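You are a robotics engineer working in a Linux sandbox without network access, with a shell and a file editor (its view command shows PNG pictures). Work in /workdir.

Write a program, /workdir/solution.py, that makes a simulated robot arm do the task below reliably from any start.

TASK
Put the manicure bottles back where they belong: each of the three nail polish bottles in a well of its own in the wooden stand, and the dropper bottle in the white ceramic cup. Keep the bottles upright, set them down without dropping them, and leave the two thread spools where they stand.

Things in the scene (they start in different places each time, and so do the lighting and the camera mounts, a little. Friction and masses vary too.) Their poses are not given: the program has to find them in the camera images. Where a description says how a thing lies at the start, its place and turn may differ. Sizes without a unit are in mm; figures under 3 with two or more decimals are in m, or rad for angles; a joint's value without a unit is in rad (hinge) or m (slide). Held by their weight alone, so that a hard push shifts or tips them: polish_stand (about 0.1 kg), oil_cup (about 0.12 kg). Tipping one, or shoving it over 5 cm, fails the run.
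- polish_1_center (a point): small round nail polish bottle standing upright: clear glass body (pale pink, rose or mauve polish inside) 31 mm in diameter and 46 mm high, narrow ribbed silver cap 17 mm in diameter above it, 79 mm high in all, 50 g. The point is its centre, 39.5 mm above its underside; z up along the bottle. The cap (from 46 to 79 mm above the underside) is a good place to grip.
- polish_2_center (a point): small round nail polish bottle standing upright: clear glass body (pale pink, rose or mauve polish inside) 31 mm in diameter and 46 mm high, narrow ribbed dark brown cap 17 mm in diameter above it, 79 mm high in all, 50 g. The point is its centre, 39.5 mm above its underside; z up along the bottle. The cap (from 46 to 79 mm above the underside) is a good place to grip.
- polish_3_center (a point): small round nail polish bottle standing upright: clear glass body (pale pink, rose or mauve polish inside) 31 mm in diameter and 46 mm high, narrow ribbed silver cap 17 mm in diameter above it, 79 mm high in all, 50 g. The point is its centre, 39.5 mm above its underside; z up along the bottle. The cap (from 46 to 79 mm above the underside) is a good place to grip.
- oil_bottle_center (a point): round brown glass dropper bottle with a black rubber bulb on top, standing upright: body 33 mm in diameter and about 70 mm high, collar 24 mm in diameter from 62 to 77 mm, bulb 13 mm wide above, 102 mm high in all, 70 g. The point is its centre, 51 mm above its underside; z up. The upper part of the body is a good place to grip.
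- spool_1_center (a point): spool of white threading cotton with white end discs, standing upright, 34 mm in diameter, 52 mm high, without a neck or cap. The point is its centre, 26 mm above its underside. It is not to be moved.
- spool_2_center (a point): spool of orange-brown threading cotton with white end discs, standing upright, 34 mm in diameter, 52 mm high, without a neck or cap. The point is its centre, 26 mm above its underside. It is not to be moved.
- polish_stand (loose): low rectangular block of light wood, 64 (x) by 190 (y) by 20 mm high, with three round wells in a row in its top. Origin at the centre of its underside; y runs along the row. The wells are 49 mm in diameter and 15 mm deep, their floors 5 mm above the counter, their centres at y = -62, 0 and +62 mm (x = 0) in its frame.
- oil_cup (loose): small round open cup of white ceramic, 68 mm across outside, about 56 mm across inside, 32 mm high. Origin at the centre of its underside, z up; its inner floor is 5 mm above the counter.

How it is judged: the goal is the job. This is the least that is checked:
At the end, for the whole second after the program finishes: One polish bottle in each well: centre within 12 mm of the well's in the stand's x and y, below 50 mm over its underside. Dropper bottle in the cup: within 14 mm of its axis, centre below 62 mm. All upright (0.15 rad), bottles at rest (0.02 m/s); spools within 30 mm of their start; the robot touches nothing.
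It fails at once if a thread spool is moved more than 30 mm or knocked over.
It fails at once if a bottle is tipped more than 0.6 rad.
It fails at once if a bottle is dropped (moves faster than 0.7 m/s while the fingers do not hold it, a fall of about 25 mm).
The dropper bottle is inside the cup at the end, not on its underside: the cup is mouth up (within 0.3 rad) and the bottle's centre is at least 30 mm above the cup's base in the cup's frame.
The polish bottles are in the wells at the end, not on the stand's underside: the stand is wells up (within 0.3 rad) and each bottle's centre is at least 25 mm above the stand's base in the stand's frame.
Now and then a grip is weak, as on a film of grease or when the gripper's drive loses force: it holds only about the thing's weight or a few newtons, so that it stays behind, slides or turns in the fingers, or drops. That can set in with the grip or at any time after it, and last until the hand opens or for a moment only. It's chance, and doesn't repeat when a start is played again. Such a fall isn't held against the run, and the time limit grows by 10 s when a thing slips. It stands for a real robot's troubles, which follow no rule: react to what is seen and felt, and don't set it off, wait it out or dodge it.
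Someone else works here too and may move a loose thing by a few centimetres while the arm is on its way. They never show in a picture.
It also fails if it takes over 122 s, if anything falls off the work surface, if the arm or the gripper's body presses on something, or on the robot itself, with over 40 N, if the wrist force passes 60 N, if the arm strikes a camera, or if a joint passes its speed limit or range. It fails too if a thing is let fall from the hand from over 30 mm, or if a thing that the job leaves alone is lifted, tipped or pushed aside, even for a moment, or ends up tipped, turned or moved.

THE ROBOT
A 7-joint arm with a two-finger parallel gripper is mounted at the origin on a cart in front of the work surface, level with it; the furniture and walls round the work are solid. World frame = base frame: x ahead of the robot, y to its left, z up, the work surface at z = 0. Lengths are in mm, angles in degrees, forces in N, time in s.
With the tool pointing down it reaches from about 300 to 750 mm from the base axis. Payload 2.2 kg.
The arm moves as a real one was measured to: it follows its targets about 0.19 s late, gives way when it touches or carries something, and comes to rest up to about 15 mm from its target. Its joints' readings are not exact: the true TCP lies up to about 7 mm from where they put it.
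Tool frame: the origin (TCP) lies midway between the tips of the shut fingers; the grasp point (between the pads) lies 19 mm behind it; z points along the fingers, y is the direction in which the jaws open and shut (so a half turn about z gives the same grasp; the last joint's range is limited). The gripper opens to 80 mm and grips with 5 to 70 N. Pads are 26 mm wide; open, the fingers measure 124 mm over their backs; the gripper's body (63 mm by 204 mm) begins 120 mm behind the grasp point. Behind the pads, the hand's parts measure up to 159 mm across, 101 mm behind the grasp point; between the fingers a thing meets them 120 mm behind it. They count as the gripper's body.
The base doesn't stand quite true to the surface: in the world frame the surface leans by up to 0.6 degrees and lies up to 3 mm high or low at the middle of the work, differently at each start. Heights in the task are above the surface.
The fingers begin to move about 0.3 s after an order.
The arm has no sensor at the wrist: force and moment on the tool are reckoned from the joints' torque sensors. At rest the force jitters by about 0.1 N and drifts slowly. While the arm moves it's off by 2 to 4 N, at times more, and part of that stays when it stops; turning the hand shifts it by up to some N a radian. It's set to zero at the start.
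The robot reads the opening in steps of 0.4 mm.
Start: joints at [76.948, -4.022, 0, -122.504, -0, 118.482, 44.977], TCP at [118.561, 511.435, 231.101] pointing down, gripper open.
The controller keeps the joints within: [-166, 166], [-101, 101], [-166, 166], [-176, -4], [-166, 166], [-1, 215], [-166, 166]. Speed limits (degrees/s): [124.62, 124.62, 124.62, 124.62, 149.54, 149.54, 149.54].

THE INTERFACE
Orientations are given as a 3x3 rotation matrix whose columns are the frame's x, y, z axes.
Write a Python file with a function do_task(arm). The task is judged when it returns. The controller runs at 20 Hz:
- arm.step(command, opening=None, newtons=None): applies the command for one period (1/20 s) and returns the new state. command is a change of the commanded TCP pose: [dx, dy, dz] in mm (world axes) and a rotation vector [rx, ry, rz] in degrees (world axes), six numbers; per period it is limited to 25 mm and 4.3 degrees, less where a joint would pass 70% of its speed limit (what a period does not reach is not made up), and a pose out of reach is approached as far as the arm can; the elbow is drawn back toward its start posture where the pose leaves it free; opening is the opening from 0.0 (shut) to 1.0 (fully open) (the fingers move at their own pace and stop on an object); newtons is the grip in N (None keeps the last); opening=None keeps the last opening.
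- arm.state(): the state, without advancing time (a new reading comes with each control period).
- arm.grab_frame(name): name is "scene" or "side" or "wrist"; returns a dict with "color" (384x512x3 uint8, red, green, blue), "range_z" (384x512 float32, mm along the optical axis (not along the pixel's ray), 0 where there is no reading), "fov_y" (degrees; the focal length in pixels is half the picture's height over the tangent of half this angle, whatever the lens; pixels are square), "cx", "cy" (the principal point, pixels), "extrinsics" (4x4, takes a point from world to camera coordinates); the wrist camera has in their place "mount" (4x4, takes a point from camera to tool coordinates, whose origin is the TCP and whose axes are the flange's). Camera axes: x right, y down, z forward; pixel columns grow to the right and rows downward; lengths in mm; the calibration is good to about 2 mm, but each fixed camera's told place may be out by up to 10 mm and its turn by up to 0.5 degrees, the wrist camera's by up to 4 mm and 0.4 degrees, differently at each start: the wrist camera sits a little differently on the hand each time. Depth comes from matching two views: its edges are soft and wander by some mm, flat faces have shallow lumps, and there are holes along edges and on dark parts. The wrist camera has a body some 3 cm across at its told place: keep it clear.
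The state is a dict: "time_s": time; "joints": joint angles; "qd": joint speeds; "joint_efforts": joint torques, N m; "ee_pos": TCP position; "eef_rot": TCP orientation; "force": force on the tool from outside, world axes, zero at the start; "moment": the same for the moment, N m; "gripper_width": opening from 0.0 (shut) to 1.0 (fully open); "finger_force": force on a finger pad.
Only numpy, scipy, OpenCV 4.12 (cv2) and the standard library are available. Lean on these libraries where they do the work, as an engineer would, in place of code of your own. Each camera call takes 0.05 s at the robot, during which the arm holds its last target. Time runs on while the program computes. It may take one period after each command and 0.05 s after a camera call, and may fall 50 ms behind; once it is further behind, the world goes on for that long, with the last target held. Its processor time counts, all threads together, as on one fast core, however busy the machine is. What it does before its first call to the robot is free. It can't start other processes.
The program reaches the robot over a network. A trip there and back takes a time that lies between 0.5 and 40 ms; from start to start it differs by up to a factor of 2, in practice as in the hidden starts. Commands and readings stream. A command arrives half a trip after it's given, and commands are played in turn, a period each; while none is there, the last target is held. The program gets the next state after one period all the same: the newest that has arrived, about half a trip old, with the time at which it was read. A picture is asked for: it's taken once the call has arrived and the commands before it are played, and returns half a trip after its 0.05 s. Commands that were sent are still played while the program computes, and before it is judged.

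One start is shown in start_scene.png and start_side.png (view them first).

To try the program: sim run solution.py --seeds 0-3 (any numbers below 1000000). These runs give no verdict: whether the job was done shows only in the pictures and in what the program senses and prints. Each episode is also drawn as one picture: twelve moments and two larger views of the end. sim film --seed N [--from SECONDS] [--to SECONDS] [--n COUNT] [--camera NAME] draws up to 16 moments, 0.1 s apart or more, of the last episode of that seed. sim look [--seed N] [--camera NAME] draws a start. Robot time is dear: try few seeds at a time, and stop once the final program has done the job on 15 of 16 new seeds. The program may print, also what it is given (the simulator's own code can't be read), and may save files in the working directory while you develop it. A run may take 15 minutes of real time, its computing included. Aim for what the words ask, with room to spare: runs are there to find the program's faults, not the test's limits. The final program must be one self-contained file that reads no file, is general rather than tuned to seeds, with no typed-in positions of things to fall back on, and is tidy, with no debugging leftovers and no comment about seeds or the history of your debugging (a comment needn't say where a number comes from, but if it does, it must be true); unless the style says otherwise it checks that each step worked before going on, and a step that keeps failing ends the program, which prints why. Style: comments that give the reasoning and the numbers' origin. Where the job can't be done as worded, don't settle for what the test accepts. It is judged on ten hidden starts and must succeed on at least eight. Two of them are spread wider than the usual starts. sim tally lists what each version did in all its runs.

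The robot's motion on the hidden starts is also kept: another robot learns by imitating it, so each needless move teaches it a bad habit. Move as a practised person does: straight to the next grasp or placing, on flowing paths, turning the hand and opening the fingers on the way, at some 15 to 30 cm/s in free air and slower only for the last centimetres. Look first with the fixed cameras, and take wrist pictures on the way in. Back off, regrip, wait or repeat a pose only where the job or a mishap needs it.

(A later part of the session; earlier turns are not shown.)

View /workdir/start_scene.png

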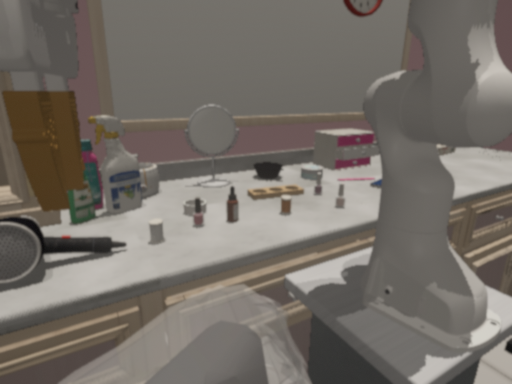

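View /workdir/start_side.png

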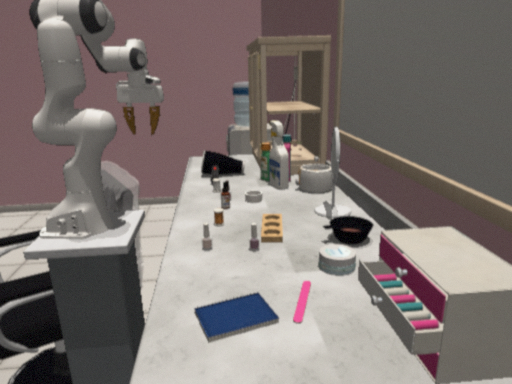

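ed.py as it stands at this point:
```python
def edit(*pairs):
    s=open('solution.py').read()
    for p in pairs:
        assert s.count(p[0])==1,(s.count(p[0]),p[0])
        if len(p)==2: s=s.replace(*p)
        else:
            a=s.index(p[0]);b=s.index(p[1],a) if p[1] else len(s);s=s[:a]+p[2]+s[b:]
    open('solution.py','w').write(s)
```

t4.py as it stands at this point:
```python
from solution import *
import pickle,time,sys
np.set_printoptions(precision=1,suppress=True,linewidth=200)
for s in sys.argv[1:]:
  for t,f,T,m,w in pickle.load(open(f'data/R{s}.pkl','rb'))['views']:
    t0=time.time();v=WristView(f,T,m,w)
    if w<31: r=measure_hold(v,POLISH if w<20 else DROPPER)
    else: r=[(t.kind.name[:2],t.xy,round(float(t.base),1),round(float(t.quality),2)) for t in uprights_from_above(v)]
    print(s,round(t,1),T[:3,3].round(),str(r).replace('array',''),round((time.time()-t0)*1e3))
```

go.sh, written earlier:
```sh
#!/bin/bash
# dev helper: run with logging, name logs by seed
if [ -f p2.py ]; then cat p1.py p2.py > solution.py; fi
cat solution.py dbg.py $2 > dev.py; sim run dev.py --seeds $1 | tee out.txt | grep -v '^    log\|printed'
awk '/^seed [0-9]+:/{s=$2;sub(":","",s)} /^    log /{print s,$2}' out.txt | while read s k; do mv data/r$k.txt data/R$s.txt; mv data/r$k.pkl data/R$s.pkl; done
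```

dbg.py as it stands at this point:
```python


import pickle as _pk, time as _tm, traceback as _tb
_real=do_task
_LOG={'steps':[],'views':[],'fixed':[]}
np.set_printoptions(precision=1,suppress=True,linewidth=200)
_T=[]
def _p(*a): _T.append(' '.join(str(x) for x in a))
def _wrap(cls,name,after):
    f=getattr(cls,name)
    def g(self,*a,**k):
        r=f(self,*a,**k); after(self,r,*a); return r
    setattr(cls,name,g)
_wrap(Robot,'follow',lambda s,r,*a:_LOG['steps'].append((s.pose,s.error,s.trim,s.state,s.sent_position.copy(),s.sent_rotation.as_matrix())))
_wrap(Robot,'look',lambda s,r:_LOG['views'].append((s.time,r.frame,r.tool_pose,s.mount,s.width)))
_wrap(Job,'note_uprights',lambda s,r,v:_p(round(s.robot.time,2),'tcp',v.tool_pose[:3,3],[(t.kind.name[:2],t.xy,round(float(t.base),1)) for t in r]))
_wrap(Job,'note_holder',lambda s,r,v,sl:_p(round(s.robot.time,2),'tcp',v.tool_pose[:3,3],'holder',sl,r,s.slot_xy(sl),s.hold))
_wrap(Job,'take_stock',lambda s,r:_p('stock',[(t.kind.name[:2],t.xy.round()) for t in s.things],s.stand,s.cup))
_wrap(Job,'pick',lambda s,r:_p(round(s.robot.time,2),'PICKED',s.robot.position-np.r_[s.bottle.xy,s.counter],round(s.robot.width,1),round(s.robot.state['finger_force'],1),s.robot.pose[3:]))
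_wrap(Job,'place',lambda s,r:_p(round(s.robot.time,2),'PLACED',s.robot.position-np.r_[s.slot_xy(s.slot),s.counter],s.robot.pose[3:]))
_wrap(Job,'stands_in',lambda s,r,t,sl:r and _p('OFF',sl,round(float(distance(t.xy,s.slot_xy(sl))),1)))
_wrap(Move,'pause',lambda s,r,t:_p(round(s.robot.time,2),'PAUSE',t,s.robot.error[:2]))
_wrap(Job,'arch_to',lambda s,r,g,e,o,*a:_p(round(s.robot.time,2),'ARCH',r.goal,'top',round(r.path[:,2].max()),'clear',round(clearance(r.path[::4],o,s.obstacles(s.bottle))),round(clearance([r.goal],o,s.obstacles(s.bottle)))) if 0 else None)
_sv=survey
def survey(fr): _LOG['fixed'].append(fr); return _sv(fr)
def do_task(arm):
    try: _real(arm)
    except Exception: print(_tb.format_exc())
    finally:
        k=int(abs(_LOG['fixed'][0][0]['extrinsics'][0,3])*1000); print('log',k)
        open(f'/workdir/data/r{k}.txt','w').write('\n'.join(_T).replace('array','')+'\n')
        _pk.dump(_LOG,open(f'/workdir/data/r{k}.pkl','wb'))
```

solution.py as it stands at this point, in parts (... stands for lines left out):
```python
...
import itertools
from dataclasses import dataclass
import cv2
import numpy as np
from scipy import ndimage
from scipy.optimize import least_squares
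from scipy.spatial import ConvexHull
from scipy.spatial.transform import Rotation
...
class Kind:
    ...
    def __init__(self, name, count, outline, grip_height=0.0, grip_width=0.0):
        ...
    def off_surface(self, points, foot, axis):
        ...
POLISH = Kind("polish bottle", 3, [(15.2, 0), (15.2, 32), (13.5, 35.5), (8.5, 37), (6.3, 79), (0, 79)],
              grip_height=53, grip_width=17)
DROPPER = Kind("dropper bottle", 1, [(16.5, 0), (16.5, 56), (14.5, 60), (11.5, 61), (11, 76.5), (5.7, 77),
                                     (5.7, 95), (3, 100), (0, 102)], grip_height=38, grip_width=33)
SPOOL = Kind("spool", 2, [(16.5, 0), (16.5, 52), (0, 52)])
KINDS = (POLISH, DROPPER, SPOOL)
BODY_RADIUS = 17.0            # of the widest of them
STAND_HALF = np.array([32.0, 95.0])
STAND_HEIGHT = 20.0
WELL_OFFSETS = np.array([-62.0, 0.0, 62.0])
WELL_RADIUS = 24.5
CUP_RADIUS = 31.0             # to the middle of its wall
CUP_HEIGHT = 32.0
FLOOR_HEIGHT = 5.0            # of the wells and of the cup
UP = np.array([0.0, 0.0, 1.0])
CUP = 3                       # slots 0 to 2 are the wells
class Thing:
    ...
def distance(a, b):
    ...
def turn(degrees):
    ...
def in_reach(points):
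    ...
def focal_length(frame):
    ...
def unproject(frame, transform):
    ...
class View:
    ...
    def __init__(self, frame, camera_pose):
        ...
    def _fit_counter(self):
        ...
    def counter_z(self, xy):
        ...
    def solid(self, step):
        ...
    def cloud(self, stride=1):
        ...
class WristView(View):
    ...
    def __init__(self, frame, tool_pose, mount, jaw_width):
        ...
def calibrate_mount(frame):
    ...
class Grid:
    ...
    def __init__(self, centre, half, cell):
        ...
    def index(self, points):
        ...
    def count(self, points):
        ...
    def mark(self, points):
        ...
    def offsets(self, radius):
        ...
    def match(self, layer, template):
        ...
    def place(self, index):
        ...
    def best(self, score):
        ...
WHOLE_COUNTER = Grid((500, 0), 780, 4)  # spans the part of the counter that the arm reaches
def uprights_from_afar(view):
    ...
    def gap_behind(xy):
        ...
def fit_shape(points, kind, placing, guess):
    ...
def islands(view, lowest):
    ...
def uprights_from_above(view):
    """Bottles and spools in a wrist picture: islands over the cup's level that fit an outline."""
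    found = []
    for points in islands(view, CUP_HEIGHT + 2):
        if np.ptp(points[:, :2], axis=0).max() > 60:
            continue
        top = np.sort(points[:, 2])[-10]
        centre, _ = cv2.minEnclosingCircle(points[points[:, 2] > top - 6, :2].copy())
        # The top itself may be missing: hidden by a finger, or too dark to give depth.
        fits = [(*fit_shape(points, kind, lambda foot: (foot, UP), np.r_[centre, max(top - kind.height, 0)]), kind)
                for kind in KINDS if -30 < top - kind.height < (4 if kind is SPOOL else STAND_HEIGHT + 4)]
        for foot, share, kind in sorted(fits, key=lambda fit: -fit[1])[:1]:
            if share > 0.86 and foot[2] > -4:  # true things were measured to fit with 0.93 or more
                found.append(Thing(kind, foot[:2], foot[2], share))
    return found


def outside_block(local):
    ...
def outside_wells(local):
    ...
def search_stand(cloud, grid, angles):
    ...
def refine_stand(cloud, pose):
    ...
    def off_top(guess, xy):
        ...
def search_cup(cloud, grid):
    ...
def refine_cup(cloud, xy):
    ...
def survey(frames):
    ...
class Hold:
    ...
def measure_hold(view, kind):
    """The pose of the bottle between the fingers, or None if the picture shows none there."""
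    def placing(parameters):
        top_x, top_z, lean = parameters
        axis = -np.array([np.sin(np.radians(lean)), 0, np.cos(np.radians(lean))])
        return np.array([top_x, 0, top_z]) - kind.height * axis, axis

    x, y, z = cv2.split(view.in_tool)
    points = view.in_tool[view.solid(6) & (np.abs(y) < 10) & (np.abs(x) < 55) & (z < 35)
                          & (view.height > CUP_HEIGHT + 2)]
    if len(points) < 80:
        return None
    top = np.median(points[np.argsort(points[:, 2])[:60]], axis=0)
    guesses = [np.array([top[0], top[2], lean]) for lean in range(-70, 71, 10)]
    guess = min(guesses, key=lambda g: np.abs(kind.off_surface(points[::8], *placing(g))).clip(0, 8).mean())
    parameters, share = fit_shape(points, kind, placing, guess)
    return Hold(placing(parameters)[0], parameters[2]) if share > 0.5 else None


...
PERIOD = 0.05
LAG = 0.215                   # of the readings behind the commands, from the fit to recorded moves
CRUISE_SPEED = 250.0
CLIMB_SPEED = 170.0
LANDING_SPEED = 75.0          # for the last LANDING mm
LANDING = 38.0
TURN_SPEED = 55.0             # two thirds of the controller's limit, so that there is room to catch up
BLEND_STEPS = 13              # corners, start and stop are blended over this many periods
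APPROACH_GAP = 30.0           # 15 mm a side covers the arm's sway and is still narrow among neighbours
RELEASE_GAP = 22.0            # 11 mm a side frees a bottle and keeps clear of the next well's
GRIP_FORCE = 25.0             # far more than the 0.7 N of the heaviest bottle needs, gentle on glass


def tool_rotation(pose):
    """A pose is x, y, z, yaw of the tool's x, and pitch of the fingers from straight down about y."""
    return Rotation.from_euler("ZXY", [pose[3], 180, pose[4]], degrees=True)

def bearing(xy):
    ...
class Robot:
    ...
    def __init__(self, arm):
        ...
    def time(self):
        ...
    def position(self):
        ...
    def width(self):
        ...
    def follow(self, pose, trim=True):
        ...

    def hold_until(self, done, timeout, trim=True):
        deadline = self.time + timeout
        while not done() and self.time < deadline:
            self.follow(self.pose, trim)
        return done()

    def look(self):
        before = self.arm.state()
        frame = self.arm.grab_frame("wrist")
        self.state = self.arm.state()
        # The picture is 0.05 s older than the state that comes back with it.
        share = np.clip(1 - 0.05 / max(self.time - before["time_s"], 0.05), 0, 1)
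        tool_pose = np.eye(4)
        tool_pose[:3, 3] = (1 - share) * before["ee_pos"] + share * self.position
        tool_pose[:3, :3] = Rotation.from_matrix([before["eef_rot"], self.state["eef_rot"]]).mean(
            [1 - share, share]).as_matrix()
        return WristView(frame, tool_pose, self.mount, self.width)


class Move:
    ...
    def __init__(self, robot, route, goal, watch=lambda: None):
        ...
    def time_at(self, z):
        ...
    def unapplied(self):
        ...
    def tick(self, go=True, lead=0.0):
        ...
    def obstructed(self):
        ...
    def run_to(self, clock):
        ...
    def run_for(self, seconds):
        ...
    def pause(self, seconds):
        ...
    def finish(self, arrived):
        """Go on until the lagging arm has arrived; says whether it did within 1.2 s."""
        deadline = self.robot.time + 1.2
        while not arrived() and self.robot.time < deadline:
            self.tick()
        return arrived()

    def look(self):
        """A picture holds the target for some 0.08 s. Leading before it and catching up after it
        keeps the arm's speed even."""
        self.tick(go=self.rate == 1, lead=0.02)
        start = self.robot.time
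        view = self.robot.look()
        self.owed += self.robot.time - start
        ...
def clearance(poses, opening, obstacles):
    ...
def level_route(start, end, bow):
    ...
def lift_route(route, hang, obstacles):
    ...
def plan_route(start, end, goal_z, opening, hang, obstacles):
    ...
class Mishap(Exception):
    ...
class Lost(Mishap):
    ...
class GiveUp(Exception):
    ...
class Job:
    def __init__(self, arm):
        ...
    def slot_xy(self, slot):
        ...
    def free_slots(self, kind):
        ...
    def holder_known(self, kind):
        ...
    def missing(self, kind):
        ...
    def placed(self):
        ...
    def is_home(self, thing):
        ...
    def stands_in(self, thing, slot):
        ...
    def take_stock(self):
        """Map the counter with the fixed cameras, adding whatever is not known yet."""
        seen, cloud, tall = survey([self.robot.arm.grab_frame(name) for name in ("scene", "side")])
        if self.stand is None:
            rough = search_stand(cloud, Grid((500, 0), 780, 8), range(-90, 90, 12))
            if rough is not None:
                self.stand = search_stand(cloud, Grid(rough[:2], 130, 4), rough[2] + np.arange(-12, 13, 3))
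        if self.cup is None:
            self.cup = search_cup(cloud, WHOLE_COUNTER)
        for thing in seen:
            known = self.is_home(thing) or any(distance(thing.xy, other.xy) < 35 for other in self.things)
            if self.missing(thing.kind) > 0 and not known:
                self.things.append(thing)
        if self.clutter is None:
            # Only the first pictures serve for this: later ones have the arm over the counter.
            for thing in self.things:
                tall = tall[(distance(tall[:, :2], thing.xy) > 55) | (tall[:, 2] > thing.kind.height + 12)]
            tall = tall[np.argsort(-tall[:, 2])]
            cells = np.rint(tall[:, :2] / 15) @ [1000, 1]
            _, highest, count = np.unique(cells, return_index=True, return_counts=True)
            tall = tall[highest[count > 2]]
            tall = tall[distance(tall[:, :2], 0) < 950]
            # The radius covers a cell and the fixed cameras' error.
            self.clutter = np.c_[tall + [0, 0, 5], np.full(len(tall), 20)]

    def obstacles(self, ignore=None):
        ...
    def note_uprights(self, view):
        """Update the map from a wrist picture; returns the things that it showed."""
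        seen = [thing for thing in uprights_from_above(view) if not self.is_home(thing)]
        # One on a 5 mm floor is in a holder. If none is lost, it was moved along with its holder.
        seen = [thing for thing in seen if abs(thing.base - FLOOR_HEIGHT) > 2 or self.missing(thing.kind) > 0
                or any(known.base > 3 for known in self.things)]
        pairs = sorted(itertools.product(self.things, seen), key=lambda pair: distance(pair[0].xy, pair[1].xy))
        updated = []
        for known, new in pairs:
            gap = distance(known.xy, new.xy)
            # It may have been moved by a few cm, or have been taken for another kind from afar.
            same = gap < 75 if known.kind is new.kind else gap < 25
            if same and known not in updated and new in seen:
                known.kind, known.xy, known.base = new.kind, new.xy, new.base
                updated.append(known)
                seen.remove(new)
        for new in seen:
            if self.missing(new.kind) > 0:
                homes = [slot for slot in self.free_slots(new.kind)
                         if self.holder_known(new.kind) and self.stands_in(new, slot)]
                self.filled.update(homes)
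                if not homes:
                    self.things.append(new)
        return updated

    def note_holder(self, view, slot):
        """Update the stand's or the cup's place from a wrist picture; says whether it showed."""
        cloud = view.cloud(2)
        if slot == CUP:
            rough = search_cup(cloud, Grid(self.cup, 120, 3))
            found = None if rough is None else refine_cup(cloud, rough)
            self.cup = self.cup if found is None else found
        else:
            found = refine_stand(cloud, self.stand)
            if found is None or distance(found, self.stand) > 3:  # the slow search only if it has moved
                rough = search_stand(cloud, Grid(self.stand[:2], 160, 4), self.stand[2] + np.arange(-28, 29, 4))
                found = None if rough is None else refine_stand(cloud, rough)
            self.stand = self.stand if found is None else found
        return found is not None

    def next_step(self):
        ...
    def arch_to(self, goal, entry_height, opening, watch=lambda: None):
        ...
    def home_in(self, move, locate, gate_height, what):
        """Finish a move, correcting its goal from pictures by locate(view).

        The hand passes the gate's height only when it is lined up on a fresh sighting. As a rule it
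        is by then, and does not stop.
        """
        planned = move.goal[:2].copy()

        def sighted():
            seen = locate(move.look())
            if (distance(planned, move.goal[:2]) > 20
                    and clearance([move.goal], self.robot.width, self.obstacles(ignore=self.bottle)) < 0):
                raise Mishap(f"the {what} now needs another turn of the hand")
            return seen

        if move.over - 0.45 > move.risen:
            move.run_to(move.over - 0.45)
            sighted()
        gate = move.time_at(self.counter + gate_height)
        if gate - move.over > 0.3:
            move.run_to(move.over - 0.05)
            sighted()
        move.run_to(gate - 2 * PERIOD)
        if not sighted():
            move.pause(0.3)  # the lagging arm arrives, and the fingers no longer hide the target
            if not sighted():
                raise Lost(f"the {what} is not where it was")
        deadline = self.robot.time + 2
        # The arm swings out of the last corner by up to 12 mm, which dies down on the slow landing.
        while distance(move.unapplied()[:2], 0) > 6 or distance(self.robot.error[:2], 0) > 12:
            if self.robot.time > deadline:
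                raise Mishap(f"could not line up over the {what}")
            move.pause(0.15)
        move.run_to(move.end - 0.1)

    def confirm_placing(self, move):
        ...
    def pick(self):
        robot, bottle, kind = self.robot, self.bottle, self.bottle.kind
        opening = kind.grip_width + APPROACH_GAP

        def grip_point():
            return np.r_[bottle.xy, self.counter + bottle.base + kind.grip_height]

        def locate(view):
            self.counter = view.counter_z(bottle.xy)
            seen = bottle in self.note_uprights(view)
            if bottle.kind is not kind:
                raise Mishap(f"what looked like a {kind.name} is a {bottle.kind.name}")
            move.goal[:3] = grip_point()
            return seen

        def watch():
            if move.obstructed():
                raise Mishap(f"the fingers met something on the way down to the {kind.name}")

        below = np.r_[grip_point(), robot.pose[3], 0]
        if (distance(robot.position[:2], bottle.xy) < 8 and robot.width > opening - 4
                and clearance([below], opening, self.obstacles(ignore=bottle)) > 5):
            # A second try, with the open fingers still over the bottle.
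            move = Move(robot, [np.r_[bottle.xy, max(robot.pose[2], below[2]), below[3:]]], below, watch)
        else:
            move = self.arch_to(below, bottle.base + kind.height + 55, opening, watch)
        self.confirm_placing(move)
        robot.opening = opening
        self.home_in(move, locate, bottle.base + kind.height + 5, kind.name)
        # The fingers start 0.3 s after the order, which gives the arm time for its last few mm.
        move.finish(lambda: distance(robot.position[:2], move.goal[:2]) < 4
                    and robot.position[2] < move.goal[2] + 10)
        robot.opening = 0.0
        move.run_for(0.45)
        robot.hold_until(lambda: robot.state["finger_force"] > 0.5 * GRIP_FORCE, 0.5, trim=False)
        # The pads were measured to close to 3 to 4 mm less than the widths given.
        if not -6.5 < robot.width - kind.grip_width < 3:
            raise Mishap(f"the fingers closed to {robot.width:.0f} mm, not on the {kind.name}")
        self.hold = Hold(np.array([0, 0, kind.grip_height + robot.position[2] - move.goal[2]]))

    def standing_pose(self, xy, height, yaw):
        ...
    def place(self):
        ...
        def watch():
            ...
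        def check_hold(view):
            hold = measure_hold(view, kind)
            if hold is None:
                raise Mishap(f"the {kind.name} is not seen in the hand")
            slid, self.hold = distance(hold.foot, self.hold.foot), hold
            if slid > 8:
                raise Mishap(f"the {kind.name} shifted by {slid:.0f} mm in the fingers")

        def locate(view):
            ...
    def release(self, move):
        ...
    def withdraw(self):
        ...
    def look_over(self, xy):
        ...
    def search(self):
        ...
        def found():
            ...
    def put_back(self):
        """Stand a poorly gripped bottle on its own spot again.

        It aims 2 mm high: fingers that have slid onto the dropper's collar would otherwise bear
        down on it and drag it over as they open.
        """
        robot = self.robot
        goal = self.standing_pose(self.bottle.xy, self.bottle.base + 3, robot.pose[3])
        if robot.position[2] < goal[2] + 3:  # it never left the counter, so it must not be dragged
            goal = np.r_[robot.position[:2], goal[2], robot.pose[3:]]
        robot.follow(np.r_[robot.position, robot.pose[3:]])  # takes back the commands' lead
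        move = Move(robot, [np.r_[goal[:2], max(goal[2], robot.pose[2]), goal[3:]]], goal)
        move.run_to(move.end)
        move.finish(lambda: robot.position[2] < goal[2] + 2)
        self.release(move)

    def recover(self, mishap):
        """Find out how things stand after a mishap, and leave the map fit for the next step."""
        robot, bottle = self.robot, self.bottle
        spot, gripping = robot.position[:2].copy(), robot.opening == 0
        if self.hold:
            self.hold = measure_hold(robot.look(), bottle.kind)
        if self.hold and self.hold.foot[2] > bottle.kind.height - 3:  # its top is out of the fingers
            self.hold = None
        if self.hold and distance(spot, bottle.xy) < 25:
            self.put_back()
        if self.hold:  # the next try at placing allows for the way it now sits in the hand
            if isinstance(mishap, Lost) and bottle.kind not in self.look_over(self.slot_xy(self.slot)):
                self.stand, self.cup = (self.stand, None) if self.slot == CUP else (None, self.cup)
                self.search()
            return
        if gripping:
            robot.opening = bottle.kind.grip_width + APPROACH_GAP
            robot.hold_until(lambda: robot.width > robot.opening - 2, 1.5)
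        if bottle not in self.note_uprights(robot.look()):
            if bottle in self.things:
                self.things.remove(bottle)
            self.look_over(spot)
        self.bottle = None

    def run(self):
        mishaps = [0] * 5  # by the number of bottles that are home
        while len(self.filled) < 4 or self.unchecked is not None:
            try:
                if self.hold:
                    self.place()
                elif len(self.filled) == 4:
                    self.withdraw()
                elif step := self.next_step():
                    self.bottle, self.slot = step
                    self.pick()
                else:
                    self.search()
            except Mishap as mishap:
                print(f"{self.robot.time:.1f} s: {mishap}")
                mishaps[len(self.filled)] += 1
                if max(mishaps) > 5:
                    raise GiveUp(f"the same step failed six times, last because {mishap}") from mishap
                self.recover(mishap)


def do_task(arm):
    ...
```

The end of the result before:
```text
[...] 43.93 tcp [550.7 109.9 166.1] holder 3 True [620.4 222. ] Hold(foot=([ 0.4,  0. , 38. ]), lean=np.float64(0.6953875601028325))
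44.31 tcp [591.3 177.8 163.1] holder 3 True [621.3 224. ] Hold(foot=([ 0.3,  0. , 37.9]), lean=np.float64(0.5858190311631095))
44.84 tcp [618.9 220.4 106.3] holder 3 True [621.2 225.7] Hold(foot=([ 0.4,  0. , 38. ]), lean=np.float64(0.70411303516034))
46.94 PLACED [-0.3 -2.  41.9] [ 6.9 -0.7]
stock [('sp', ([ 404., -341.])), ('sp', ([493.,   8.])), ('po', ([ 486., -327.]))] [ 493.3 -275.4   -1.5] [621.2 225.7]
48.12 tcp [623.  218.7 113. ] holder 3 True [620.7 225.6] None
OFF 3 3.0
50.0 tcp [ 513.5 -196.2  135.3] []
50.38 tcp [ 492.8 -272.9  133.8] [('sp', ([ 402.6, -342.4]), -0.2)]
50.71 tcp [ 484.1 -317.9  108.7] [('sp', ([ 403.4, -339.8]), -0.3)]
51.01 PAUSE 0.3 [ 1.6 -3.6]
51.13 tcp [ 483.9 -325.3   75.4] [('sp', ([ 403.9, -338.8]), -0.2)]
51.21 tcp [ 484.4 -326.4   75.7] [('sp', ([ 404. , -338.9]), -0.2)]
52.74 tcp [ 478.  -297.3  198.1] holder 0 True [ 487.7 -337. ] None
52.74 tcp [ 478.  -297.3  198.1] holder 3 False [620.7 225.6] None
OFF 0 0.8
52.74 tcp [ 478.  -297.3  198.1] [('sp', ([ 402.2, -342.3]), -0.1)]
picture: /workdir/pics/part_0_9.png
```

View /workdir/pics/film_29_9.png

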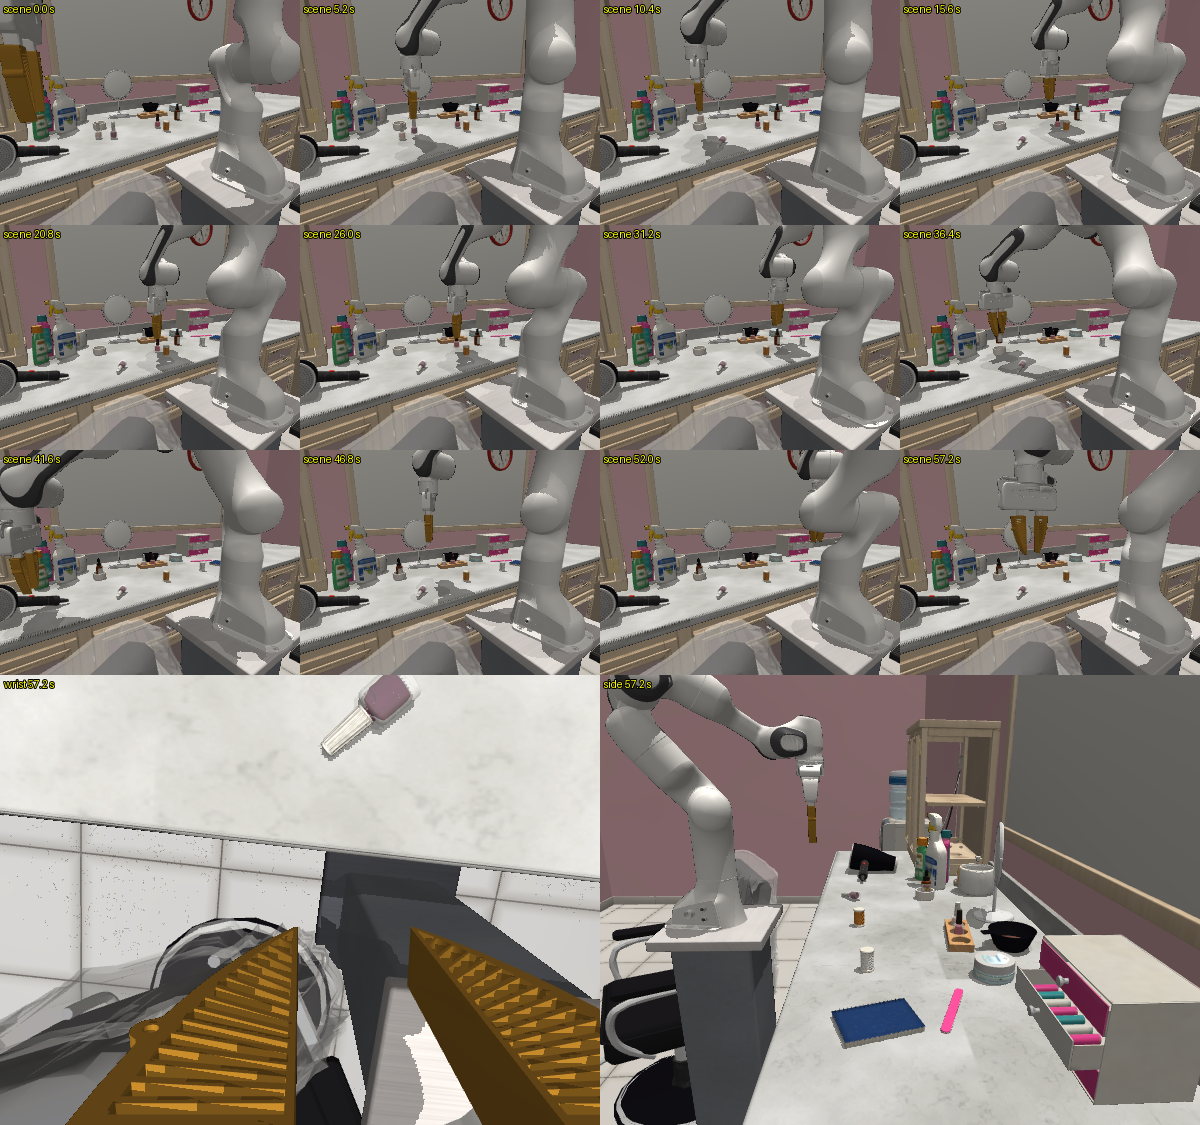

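```bash
cd /workdir; python3 - <<'E'
from ed import edit
edit(
("    if len(points) < 80:\n        return None\n    top = np.median","\n\n# ----",'''    # A close neighbour can reach into this window. The fit therefore starts from the highest spot
    # between the pads, and takes only the points near the lean that explains the most.
    between = points[np.abs(points[:, 0]) < 28]
    if len(between) < 150:
        return None
    top = np.median(between[np.argsort(between[:, 2])[:60]], axis=0)
    guesses = [np.array([top[0], top[2], lean]) for lean in range(-60, 61, 6)]
    guess = min(guesses, key=lambda g: np.abs(kind.off_surface(points[::6], *placing(g))).clip(0, 5).mean())
    points = points[np.abs(kind.off_surface(points, *placing(guess))) < 7]
    if len(points) < 150:
        return None
    parameters, share = fit_shape(points, kind, placing, guess)
    return Hold(placing(parameters)[0], parameters[2]) if share > 0.8 else None
'''),
("or None if the picture shows none there","or None if the picture does not tell"),
("            if share > 0.86 and foot[2] > -4:  # true things were measured to fit with 0.93 or more\n",
"""            # A bottle's body, with the rest cut off, differs from a spool only by the end disc.
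            if kind is SPOOL and (distance(points[:, :2], foot[:2]) < 10).sum() < 100:
                continue
            if share > 0.86 and foot[2] > -4:  # true things were measured to fit with 0.93 or more
"""),
("        # One on a 5 mm floor is in a holder.","    def note_holder",'''        pairs = sorted(itertools.product(self.things, seen), key=lambda pair: distance(pair[0].xy, pair[1].xy))
        updated = []
        for known, new in pairs:
            # It may have been moved along the counter by a few cm, or have been misjudged from afar.
            alike = known.kind is new.kind and abs(known.base - new.base) < 3
            if distance(known.xy, new.xy) < (75 if alike else 25) and known not in updated and new in seen:
                known.kind, known.xy, known.base = new.kind, new.xy, new.base
                updated.append(known)
                seen.remove(new)
        for new in seen:
            if self.missing(new.kind) > 0:
                self.things.append(new)
                updated.append(new)
                self.clutter = self.clutter[distance(self.clutter[:, :2], new.xy) > 35]
        for thing in list(updated):  # one that slipped may have landed in its slot
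            for slot in self.free_slots(thing.kind):
                if self.holder_known(thing.kind) and self.stands_in(thing, slot):
                    self.filled.add(slot)
                    self.things.remove(thing)
                    updated.remove(thing)
        return updated

'''),
("            known = self.is_home(thing) or any(distance(thing.xy, other.xy) < 35 for other in self.things)\n",
 "            known = self.clutter is not None and (distance(self.obstacles()[:, :2], thing.xy) < 35).any()\n"),
("        if gate - move.over > 0.3:","        if gate - move.over > 0.4:"),
("move.run_to(gate - 2 * PERIOD)","move.run_to(gate - 0.2)  # the time it takes to look and, if need be, to brake"),
("kind.height + 5, kind.name","kind.height + 6, kind.name"),
('''            hold = measure_hold(view, kind)
            if hold is None:
                raise Mishap(f"the {kind.name} is not seen in the hand")
''','''            hold = measure_hold(view, kind) or self.hold
'''),
("        robot.follow(np.r_[robot.position, robot.pose[3:]])","        if self.hold and distance(spot",'''        move = Move(robot, [np.r_[goal[:2], max(goal[2], robot.pose[2]), goal[3:]]], goal)
        while move.clock < move.end + LAG and robot.width > EMPTY_WIDTH:
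            move.tick()
        self.hold = None

    def recover(self, mishap):
        """Find out how things stand after a mishap, and leave the map fit for the next step."""
        robot, bottle = self.robot, self.bottle
        spot, gripping = robot.position[:2].copy(), robot.opening == 0
        robot.stop()
        # Only the fingers say whether they are empty: a poor picture must never make them let go.
        if self.hold:
            empty = robot.width < EMPTY_WIDTH
            self.hold = None if empty else measure_hold(robot.look(), bottle.kind) or self.hold
'''),
("    def look(self):\n        before",'''    def stop(self):
        """Come to rest, taking back any downward lead so that nothing is pressed on."""
        self.follow(np.r_[self.pose[:2], max(self.pose[2], self.position[2] + 3), self.pose[3:]])
        self.hold_until(lambda: False, 2 * LAG)

    def look(self):
        before'''),
("GRIP_FORCE = 25.0 ","EMPTY_WIDTH = 6.0             # the thinnest part, the dropper's bulb, was measured to read 9.7 mm\nGRIP_FORCE = 25.0 "),
('''                elif len(self.filled) == 4:
                    self.withdraw()
''',''),
('''                else:
                    self.search()
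            except''','''                elif self.unchecked is not None:
                    self.withdraw()
                else:
                    self.search()
            except'''),
("[370]","[400]"),
)
s=open('dbg.py').read()
s=s.replace("        _pk.dump(_LOG","        _LOG['views']=[(t,{**f,'color':cv2.imencode('.jpg',f['color'],[1,92])[1],'range_z':cv2.imencode('.png',(f['range_z']*8).astype('uint16'))[1]},*r) for t,f,*r in _LOG['views']];_LOG['fixed']=_LOG['fixed'][:1]\n        _pk.dump(_LOG")
open('dbg.py','w').write(s)
E
python3 t4.py 9x 11x | cut -c1-170 | awk 'NR<22 || /sp/ && /^11/' | head -50; python3 t4.py 1 2 3 4 5 6 | grep -c Hold;  python3 t4.py 1 2 3 4 5 6 | grep None; ./go.sh 8 inj.py; ./go.sh 9,11 inj2.py;sim tally | tail -3
```

```text
9x 2.0 [317. 326. 169.] [('po', ([468.1, 212.6]), 0.0, 0.97)] 18
9x 2.4 [401. 251. 144.] [('po', ([469.8, 210.9]), -0.1, 1.0), ('po', ([488.4, 257.6]), 0.2, 0.96)] 16
9x 2.8 [456. 217. 113.] [('po', ([466.9, 212.6]), 0.0, 0.98), ('po', ([485.8, 259.1]), 0.0, 0.99)] 16
9x 4.7 [469. 214.  67.] Hold(foot=([-1.5,  0. , 51.7]), lean=np.float64(0.11301489358156669)) 13
9x 4.8 [469. 213.  75.] Hold(foot=([-1.5,  0. , 51.5]), lean=np.float64(0.15956330851179423)) 10
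9x 5.5 [471. 206.  95.] [('po', ([485.2, 259.3]), -0.0, 0.98)] 17
9x 7.0 [461. 186. 198.] [('po', ([480.8, -43.4]), 0.2, 0.91), ('po', ([487.2, 257.5]), -0.1, 0.92)] 17
9x 7.8 [474. 222. 159.] [('po', ([487.2, 258.9]), -0.2, 0.99)] 12
9x 8.1 [484. 246. 116.] [('po', ([486.2, 259.1]), -0.2, 0.98)] 14
9x 10.0 [489. 259.  66.] Hold(foot=([ 1.7,  0. , 53.9]), lean=np.float64(0.9845259371609402)) 11
9x 11.9 [613.  11. 186.] Hold(foot=([ 1.3,  0. , 53.8]), lean=np.float64(0.5613901921227977)) 10
9x 12.3 [665. -57. 186.] Hold(foot=([ 1.5,  0. , 53.8]), lean=np.float64(0.6619577434625583)) 11
9x 13.0 [698. -96. 113.] Hold(foot=([ 1.6,  0. , 53.9]), lean=np.float64(0.8054576714763915)) 9
9x 14.9 [696. -94. 101.] [('po', ([695.5, -92.9]), 5.0, 0.98)] 14
9x 15.5 [618. -76. 131.] [('po', ([693.4, -92.6]), 4.9, 0.97)] 17
9x 16.0 [528. -54. 127.] [('po', ([694.4, -92.3]), 5.1, 0.99)] 13
9x 16.3 [484. -44. 109.] [('po', ([478.7, -44.4]), 0.1, 0.98)] 12
9x 18.2 [483. -44.  68.] Hold(foot=([ 0.1,  0. , 64.9]), lean=np.float64(0.4640068037545416)) 11
9x 18.3 [482. -44.  78.] Hold(foot=([ 1.1,  0. , 74.5]), lean=np.float64(1.4632564476383703)) 11
9x 21.4 [480. -44.  80.] [] 22
9x 22.9 [459. -63. 199.] [('sp', ([415. , -54.7]), -0.2, 0.95), ('po', ([480. , -40.5]), -0.2, 0.96), ('dr', ([ 537.1, -233.5]), 0.1, 0.98)] 21
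11x 9.9 [ 510. -142.  124.] [('po', ([437.7, -95.2]), -1.8, 0.99), ('sp', ([492. ,   9.7]), -0.2, 0.96), ('po', ([ 530.7, -116.9]), -0.2, 0.96)] 21
11x 10.2 [ 519. -118.  109.] [('sp', ([492.2,   9. ]), -0.2, 0.98), ('po', ([ 529.9, -117.8]), 0.0, 0.96)] 17
11x 15.9 [ 494. -269.   97.] [('sp', ([ 404.8, -340.4]), -0.2, 0.97), ('dr', ([ 430.2, -103.1]), -0.3, 0.99), ('po', ([ 491.7, -272.6]), 4.9, 0.98), ('po', ([ 494.9, -209
11x 17.5 [405.  68. 132.] [('po', ([401.3, 170.3]), 0.2, 0.94), ('sp', ([493.9,   8.1]), -0.2, 0.96)] 18
11x 17.9 [390. 136. 131.] [('po', ([401.8, 172.4]), -0.1, 0.94), ('sp', ([494.7,  10.4]), -0.2, 0.92)] 17
11x 26.8 [ 401. -362.  198.] [('sp', ([ 403.5, -342.1]), -0.4, 0.95), ('po', ([ 488.3, -337.2]), 4.8, 0.94), ('po', ([ 489.8, -277.2]), 4.9, 0.95), ('po', ([ 493.1, -213.
11x 28.7 [ 490. -128.  201.] [('po', ([ 490.5, -335.3]), 5.2, 0.97), ('sp', ([493. ,   5.9]), -0.1, 0.97), ('po', ([ 492. , -275.1]), 4.7, 0.95), ('po', ([ 495.2, -211.1]
11x 30.7 [493. 115. 200.] [('sp', ([493.3,   6.4]), -0.3, 0.93)] 16
11x 40.0 [ 413. -106.  142.] [('dr', ([ 431.3, -102.6]), -0.1, 0.99), ('sp', ([493.2,   7.6]), -0.2, 0.93), ('po', ([ 495.9, -209. ]), 5.0, 0.98)] 19
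11x 50.4 [ 493. -273.  134.] [('sp', ([ 402.6, -342.4]), -0.2, 0.91), ('po', ([ 489.6, -276.1]), 4.9, 0.98), ('po', ([ 487.9, -336.5]), 4.8, 0.96), ('po', ([ 493.9, -212.
11x 50.7 [ 484. -318.  109.] [('sp', ([ 403.4, -339.8]), -0.3, 0.97), ('po', ([ 488.7, -334.1]), 4.9, 0.99), ('po', ([ 490. , -274.1]), 4.7, 0.99)] 26
11x 51.1 [ 484. -325.   75.] [('sp', ([ 403.9, -338.8]), -0.2, 0.97), ('po', ([ 489. , -333.8]), 4.9, 0.97), ('po', ([ 490.3, -273.7]), 4.9, 0.98)] 22
11x 51.2 [ 484. -326.   76.] [('sp', ([ 404. , -338.9]), -0.2, 0.98), ('po', ([ 488.9, -333.6]), 5.0, 0.98), ('po', ([ 490.4, -273.7]), 4.9, 0.98)] 22
11x 52.7 [ 478. -297.  198.] [('sp', ([ 402.2, -342.3]), -0.1, 0.94), ('po', ([ 487.5, -336.2]), 4.9, 0.95), ('po', ([ 489.4, -276.4]), 4.9, 0.96)] 26
93
seed 8: ran (52.53 s, 0.24 s of it while the program computed)
  peaks (forces smoothed over 0.04 s; joint_speed as a share of its limit): {'wrist_N': 5.44, 'joint_speed': 0.45}; upsets: ['polish_1 was moved 16 mm at 44.4 s']
    5.5 s: the grip on the dropper bottle went slack
    16.6 s: the grip on the polish bottle went slack
    20.5 s: the polish bottle shifted by 14 mm in the fingers
    24.6 s: the grip on the polish bottle went slack
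    36.1 s: the grip on the polish bottle went slack
    All four bottles were seen standing in their places.
seed 8 drawn, picture: /workdir/pics/film_30_8.png
1 run
seed 9: ran (37.7 s, 0.28 s of it while the program computed)
  peaks (forces smoothed over 0.04 s; joint_speed as a share of its limit): {'wrist_N': 4.15, 'joint_speed': 0.42}; upsets: ['polish_1 was moved 22 mm at 2.3 s']
    4.3 s: the grip on the polish bottle went slack
    All four bottles were seen standing in their places.
seed 11: ran (33.32 s, 0.23 s of it while the program computed)
  peaks (forces smoothed over 0.04 s; joint_speed as a share of its limit): {'wrist_N': 4.54, 'joint_speed': 0.43}
    All four bottles were seen standing in their places.
seed 9 drawn, picture: /workdir/pics/film_32_9.png
seed 11 drawn, picture: /workdir/pics/film_32_11.png
2 run
version 10, dev.py: 1 runs, on seeds 8; peak wrist force 5 N, highest fall 3 mm, largest shift of a thing to be left alone 0 mm
version 11, dev.py: 2 runs, on seeds 9,11; peak wrist force 4 N, highest fall 0 mm, largest shift of a thing to be left alone 0 mm
The program as it stands hasn't run.
```

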